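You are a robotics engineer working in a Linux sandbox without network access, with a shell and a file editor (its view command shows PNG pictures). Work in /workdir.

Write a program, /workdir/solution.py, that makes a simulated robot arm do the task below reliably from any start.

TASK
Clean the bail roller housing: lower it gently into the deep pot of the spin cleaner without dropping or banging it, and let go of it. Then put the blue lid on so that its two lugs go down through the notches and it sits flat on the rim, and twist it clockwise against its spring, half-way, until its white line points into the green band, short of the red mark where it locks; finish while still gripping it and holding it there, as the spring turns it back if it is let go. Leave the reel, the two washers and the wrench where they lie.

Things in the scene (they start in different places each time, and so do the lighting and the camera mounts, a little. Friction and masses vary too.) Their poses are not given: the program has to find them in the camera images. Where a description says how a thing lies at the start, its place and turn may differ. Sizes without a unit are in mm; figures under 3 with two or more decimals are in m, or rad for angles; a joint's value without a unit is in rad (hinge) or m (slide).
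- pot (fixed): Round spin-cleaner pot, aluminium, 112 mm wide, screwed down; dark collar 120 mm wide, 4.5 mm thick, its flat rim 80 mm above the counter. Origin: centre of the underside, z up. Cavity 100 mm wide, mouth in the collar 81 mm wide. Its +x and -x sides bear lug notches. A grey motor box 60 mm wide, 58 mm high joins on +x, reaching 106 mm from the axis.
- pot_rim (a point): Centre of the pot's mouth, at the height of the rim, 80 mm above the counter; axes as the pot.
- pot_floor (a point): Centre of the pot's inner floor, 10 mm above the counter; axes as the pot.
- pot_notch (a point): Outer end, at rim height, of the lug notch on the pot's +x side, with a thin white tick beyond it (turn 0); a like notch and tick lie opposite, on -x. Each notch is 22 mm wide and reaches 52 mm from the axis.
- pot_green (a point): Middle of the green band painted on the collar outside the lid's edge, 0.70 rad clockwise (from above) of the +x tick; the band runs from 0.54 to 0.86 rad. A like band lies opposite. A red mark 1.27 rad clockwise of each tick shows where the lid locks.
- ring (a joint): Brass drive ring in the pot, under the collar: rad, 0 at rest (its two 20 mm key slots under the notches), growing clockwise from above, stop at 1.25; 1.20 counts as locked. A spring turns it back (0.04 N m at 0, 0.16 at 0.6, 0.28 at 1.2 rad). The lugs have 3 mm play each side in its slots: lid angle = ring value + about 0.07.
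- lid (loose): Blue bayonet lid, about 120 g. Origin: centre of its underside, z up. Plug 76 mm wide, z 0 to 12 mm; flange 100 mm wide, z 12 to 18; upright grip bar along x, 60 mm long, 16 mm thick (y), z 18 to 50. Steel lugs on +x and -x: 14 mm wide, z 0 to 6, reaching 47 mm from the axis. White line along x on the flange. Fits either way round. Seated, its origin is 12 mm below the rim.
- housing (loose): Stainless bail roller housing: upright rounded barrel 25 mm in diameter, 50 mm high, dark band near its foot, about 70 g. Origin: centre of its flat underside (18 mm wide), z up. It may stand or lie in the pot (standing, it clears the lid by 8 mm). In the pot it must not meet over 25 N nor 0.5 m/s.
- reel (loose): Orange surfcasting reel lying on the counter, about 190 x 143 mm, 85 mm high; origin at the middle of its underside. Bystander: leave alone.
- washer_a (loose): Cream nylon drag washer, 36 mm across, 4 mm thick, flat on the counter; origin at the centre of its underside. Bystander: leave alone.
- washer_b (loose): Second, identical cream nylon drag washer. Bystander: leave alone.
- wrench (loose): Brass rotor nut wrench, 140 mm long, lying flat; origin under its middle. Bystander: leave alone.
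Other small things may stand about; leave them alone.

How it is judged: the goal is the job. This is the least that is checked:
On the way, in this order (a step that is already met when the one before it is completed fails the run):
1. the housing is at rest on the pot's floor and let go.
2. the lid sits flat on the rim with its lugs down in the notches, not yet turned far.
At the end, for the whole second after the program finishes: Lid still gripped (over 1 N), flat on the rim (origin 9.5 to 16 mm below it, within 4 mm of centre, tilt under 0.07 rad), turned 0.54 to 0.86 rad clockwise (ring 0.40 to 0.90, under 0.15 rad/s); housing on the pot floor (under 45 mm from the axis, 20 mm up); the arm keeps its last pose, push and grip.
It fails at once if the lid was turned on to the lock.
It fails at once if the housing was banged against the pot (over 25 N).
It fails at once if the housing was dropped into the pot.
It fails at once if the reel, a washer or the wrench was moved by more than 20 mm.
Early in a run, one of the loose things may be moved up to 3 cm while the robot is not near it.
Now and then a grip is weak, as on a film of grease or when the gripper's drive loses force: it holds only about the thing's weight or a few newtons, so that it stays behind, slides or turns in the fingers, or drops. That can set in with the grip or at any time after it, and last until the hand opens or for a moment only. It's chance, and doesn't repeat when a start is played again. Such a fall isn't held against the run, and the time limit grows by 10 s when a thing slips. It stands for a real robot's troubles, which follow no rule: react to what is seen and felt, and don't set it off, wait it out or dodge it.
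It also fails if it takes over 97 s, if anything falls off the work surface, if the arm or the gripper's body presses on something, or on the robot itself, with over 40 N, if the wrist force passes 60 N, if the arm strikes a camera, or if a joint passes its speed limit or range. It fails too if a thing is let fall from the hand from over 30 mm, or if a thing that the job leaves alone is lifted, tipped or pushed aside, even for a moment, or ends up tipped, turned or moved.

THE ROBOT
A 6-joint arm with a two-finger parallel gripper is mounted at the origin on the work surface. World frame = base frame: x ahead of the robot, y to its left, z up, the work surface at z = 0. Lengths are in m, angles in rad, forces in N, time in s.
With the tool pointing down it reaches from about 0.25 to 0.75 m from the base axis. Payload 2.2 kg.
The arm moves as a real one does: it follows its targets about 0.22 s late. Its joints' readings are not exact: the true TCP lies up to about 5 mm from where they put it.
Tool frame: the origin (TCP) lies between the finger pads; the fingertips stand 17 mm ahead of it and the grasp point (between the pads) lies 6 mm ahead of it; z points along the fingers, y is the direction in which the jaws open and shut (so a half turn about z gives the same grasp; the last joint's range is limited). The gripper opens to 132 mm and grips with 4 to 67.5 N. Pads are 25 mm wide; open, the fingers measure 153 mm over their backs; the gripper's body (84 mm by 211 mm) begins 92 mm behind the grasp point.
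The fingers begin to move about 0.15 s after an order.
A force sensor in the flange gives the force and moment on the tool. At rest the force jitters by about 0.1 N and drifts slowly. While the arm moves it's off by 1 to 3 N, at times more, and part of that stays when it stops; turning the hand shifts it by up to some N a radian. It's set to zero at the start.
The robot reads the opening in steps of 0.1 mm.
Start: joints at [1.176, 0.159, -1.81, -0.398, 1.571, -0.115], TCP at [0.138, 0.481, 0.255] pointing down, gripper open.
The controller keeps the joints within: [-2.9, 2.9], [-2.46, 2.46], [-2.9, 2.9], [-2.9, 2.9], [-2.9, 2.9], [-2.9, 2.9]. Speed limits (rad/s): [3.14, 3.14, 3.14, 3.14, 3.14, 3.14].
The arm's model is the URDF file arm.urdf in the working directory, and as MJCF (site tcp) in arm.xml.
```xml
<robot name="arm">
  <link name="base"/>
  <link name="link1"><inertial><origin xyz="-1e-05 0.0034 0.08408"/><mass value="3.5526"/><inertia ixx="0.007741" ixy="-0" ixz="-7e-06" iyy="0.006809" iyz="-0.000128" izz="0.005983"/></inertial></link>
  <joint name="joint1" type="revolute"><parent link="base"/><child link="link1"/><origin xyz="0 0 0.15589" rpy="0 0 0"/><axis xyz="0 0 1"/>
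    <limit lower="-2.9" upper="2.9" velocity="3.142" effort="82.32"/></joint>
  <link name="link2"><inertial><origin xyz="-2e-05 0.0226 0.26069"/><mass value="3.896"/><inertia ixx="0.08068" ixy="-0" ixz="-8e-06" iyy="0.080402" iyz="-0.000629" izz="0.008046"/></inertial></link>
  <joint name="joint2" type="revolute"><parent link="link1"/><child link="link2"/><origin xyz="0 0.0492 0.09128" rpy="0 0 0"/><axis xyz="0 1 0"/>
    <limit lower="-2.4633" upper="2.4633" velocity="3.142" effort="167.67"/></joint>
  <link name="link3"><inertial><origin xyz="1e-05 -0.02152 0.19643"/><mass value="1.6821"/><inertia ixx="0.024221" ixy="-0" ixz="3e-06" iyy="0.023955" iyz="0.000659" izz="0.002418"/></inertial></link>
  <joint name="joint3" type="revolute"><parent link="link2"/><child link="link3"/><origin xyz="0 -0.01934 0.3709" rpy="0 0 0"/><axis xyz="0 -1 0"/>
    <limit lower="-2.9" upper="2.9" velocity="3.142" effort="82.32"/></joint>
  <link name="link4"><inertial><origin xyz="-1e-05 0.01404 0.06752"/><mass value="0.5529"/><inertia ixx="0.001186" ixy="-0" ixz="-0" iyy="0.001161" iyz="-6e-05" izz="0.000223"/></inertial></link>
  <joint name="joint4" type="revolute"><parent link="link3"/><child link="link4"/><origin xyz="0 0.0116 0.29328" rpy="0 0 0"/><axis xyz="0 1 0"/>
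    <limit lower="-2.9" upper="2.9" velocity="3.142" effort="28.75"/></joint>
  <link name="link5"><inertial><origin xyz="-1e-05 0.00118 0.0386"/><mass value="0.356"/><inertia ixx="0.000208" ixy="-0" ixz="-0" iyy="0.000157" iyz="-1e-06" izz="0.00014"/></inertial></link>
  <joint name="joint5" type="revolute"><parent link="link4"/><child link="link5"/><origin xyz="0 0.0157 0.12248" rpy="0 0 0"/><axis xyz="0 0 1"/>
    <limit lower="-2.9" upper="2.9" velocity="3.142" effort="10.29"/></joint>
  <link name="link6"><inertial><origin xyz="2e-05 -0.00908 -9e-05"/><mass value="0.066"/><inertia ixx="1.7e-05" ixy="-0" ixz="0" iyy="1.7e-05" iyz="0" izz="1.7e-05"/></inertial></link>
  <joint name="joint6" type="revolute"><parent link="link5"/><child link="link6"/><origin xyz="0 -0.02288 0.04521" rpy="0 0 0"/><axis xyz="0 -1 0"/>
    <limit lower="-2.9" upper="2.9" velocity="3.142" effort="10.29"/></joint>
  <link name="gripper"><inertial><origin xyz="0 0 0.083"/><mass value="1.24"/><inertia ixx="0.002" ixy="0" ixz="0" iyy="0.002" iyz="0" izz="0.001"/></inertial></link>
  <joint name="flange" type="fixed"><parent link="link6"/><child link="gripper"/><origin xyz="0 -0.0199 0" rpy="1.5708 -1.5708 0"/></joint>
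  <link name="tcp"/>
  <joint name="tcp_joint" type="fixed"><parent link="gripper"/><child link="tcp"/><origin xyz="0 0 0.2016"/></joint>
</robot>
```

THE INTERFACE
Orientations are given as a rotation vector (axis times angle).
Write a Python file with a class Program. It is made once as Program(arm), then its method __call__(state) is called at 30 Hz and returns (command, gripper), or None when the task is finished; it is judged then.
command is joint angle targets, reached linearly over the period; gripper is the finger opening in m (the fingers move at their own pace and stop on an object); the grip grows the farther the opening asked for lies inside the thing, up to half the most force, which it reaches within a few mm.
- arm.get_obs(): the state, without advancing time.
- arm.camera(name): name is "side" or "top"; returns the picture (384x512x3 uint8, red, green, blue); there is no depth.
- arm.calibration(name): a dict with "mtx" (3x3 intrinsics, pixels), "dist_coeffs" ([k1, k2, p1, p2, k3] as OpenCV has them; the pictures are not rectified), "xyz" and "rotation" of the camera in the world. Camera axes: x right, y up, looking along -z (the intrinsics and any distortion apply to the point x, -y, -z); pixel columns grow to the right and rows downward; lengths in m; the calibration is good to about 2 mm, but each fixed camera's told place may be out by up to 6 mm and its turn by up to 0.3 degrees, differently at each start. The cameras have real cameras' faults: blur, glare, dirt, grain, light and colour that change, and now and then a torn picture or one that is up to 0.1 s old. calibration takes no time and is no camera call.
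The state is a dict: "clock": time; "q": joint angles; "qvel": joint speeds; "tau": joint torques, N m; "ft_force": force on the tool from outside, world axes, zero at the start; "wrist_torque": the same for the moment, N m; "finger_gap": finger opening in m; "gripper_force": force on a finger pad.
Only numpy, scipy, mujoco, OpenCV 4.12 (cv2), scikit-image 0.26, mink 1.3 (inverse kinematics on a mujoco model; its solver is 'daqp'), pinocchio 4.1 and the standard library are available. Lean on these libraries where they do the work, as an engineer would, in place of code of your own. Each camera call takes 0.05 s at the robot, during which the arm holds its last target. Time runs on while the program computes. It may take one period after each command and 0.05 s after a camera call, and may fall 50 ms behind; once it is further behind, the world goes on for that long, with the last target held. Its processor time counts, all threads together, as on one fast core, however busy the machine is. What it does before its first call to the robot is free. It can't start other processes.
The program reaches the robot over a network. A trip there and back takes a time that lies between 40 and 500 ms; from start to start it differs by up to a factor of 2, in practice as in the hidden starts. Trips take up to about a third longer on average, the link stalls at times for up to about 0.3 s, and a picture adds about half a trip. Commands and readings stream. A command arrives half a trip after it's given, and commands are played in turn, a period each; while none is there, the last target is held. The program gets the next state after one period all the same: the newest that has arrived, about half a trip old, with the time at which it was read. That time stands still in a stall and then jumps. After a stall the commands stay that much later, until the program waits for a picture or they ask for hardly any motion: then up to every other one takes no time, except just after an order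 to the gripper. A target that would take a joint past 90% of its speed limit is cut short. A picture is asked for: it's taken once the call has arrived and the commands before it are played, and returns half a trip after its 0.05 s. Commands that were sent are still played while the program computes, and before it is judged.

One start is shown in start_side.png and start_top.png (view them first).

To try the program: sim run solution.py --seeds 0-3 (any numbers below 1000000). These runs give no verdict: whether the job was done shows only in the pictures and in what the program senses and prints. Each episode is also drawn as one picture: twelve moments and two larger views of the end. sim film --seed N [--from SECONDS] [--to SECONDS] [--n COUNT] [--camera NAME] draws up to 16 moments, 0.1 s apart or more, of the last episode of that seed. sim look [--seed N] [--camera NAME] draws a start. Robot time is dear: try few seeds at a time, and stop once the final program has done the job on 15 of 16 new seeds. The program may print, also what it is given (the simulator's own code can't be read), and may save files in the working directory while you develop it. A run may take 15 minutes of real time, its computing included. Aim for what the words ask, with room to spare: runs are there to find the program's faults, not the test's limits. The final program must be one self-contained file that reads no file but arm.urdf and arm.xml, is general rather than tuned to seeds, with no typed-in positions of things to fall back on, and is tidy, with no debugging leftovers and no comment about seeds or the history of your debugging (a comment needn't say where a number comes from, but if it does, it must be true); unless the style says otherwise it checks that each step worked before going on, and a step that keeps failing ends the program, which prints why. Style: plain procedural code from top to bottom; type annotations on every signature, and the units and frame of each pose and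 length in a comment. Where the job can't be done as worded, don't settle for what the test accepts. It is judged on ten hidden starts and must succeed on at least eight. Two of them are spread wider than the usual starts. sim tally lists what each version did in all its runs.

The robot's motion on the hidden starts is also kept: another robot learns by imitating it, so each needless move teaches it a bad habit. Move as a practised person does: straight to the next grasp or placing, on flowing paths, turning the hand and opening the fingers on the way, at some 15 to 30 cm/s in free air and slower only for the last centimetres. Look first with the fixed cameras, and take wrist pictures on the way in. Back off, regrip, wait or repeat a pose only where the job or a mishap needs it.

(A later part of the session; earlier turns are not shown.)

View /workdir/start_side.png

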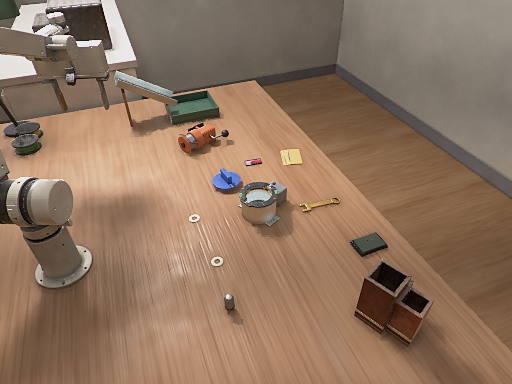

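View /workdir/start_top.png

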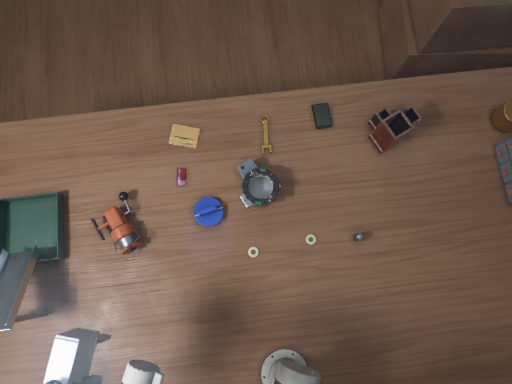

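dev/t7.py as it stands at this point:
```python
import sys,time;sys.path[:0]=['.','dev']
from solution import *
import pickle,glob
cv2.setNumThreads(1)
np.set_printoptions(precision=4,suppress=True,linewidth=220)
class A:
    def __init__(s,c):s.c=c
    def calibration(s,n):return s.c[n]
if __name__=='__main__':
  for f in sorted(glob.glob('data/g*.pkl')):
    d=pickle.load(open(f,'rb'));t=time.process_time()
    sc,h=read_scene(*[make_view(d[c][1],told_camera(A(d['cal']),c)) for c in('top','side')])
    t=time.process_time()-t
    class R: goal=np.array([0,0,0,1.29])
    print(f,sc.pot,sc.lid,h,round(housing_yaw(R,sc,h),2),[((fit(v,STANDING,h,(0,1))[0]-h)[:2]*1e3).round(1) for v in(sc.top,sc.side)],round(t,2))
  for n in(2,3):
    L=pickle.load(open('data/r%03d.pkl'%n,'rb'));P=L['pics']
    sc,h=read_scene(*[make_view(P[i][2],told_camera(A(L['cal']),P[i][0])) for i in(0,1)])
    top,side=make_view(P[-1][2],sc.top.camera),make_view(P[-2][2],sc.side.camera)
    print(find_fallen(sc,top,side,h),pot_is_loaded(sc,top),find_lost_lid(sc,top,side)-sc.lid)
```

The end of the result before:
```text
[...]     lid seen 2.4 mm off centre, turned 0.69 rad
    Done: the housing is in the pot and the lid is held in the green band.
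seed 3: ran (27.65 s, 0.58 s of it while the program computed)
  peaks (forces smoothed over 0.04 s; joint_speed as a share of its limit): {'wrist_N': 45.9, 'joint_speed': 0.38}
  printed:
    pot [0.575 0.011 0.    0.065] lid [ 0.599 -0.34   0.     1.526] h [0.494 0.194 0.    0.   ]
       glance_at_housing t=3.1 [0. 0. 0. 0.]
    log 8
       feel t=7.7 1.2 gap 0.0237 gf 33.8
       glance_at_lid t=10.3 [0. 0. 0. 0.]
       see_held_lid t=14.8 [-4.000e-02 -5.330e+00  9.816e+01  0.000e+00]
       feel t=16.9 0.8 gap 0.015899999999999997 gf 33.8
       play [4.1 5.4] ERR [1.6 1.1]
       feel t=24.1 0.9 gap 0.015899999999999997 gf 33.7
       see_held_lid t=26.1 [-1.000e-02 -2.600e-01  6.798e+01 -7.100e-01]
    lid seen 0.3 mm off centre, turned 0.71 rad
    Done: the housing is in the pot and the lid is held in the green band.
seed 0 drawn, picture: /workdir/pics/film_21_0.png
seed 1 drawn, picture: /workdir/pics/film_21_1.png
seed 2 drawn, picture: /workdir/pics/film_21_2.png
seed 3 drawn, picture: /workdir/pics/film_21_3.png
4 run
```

```bash
cd /workdir; python dev/plot.py 7; cp pics/p.png pics/p7.png; python dev/plot.py 6;  cp pics/p.png pics/p6.png; python dev/plot.py 8
```

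View /workdir/pics/p7.png

View /workdir/pics/p6.png

View /workdir/pics/p.png

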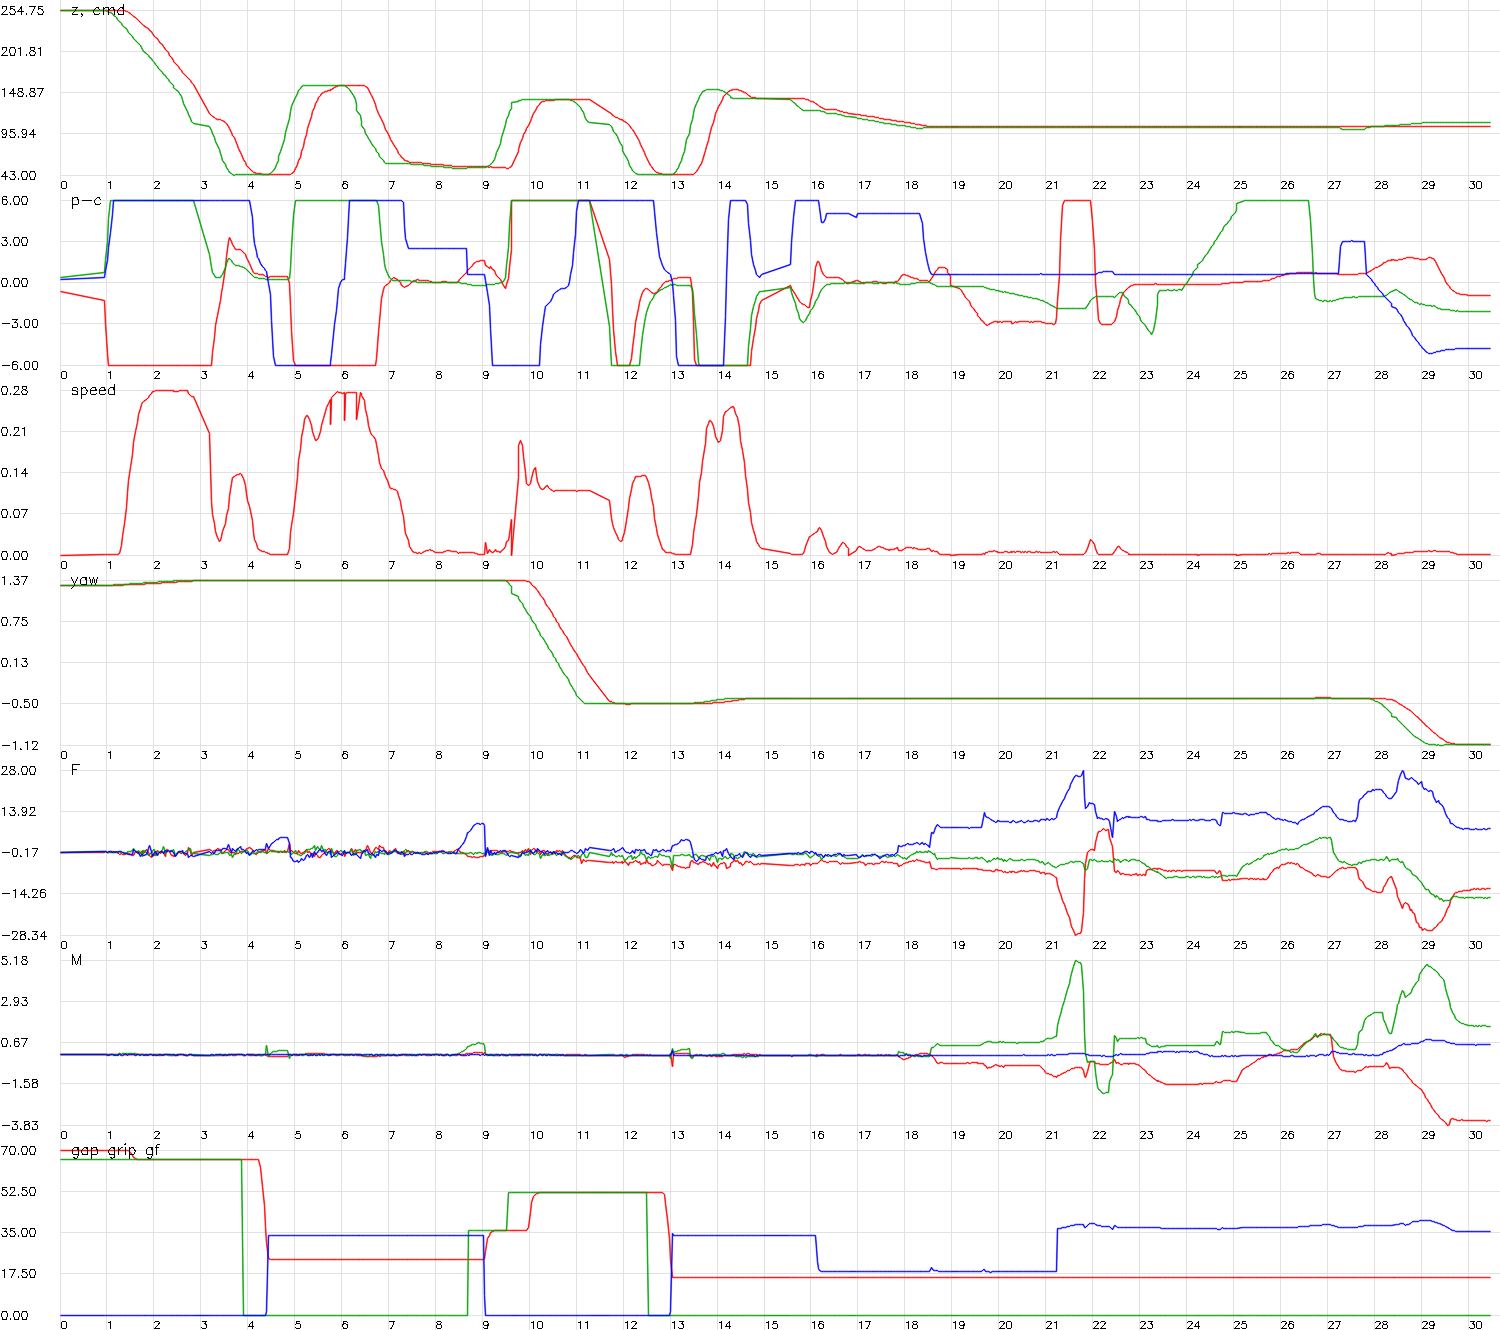

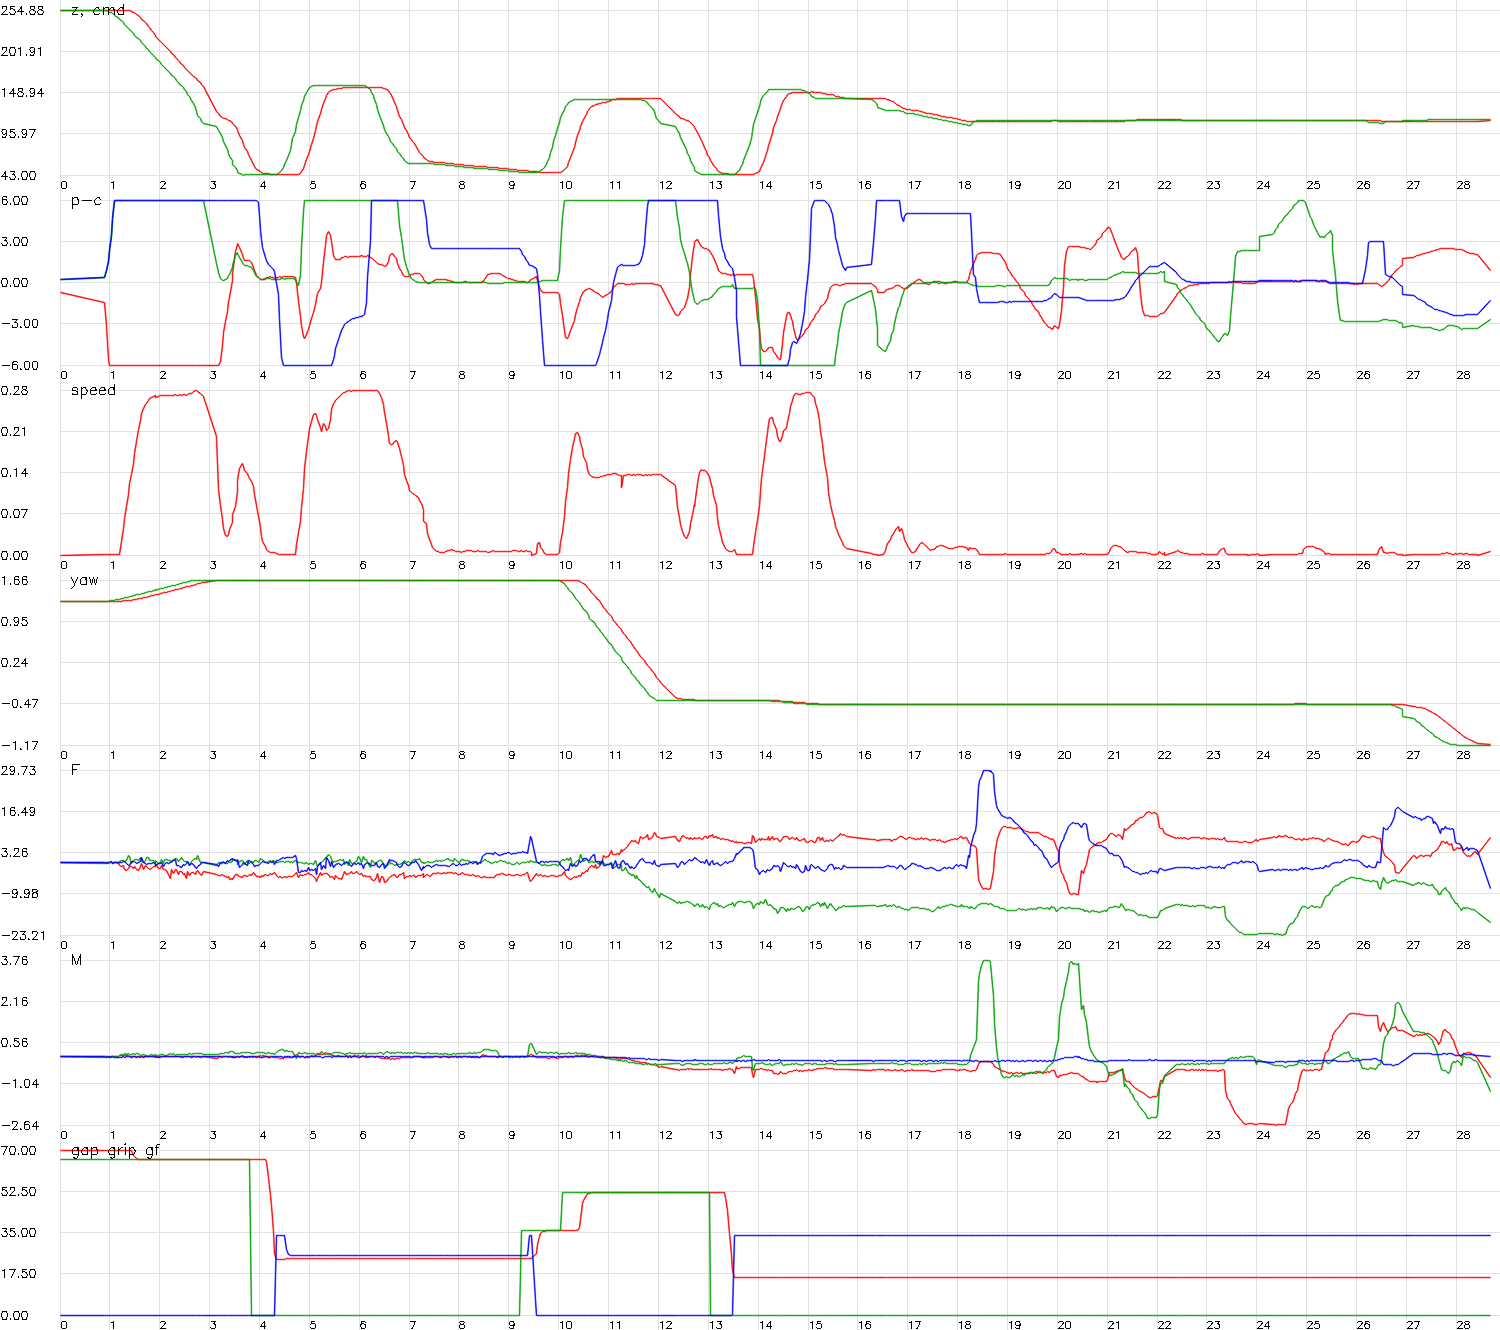

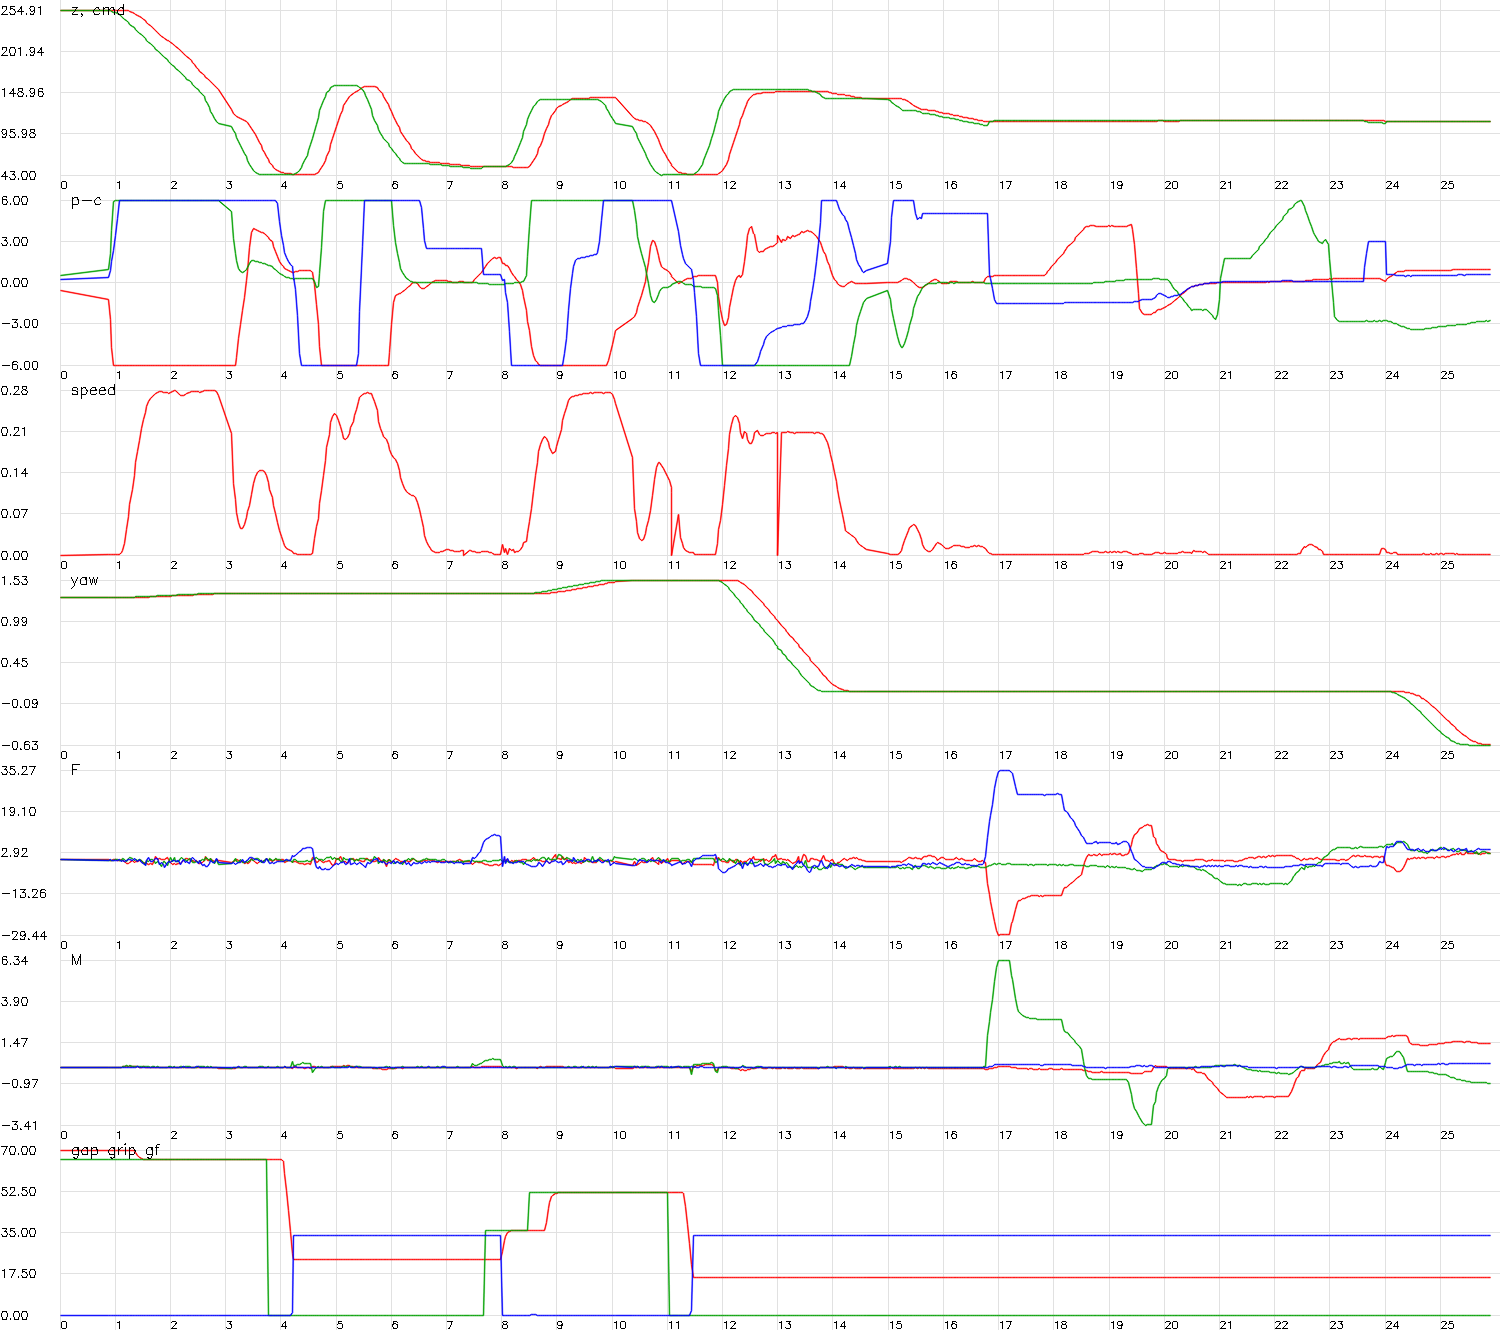

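```bash
cd /workdir; cat > dev/t8.py <<'E'
import sys;sys.path[:0]=['.','dev']
from t7 import *
D=[pickle.load(open(f,'rb')) for f in sorted(glob.glob('data/g*.pkl'))]
V=[[make_view(d[c][0],told_camera(A(d['cal']),c)) for c in('top','side')] for d in D]
o=np.zeros(4)
for R in(.073,.074,.075,.076):
  for h in(.004,.006,.008,.010):
   for rc in (.049,.052):
    S=Shape([(1,barrel((R,0),(R,h))),(2,circle(R,h)),(3,barrel((rc,h),(rc,.15))),(4,barrel((.055,.155),(.06,.3)))],ARM_FOOT.window)
    r=np.array([[(lambda f:[*f[0][:2]*1e3,f[1]*100])(fit(v,S,o,(0,1),shadow_blind(v,o+[.05,0,0,0]))) for v in w] for w in V])
    print(R,h,rc,r.mean(0).ravel().round(1))
# mean side-minus-top of pot as a reference for the mean mount error
print(np.mean([(lambda g:(find_pot(w[1],g)[0]-find_pot(w[0],g)[0])[:2])(best_cell(WORKSPACE,collar_map(w[0])+collar_map(w[1]))[0]) for w in V],0)*1e3)
E
OPENBLAS_NUM_THREADS=1 python dev/t8.py
```

```text
0.073 0.004 0.049 [ 1.1  2.1 69.6 -1.7  3.7 85.2]
0.073 0.004 0.052 [ 0.5  2.  70.3 -2.1  4.8 84. ]
0.073 0.006 0.049 [ 1.   2.1 69.4 -1.1  1.9 85.9]
0.073 0.006 0.052 [ 0.4  1.9 70.6 -1.7  3.5 84.7]
0.073 0.008 0.049 [ 1.3  2.4 69.3 -0.6  0.7 86.4]
0.073 0.008 0.052 [ 0.3  2.  70.4 -1.2  2.2 84.8]
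0.073 0.01 0.049 [ 1.4  2.4 69.6 -0.1 -0.4 86.9]
0.073 0.01 0.052 [ 0.6  2.  70.6 -0.7  1.  85.2]
0.074 0.004 0.049 [ 0.6  1.6 69.3 -1.6  3.6 87.5]
0.074 0.004 0.052 [-0.3  1.3 70.3 -2.2  5.3 86.2]
0.074 0.006 0.049 [ 0.9  1.7 69.3 -0.9  2.  88.1]
0.074 0.006 0.052 [-0.1  1.5 70.5 -1.4  3.  86.2]
0.074 0.008 0.049 [ 1.   1.9 69.5 -0.4  0.6 88.5]
0.074 0.008 0.052 [-0.   1.5 70.6 -0.7  1.3 86.9]
0.074 0.01 0.049 [ 1.2  1.9 69.3  0.5 -1.3 88.8]
0.074 0.01 0.052 [ 0.3  1.6 70.5  0.1 -0.7 86.7]
0.075 0.004 0.049 [ 0.2  1.3 69.2 -1.5  4.1 89.2]
0.075 0.004 0.052 [-0.6  1.2 71.1 -1.7  4.6 87.4]
0.075 0.006 0.049 [ 0.4  1.2 69.  -0.8  2.6 89.6]
0.075 0.006 0.052 [-0.6  1.2 70.2 -1.1  3.1 87.6]
0.075 0.008 0.049 [ 0.3  1.3 69.1 -0.1  0.8 89.7]
0.075 0.008 0.052 [-0.5  1.1 70.4 -0.3  1.2 87.6]
0.075 0.01 0.049 [ 0.8  1.3 69.5  0.6 -0.9 89.7]
0.075 0.01 0.052 [-0.3  1.1 70.3  0.3 -0.4 87.5]
0.076 0.004 0.049 [-0.5  1.  69.3 -1.6  4.5 89.7]
0.076 0.004 0.052 [-1.2  0.8 70.2 -1.7  5.1 87.9]
0.076 0.006 0.049 [-0.   0.9 69.  -0.8  2.9 89.8]
0.076 0.006 0.052 [-0.8  0.7 71.3 -1.   3.4 87.8]
0.076 0.008 0.049 [ 0.1  0.8 69.4 -0.2  1.2 89.5]
0.076 0.008 0.052 [-0.8  0.7 70.3 -0.3  1.8 87.5]
0.076 0.01 0.049 [ 0.1  0.8 69.3  0.5 -0.5 89.3]
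0.076 0.01 0.052 [-0.6  0.7 70.3  0.4  0.3 87.1]
[-0.3603 -0.5445]
```

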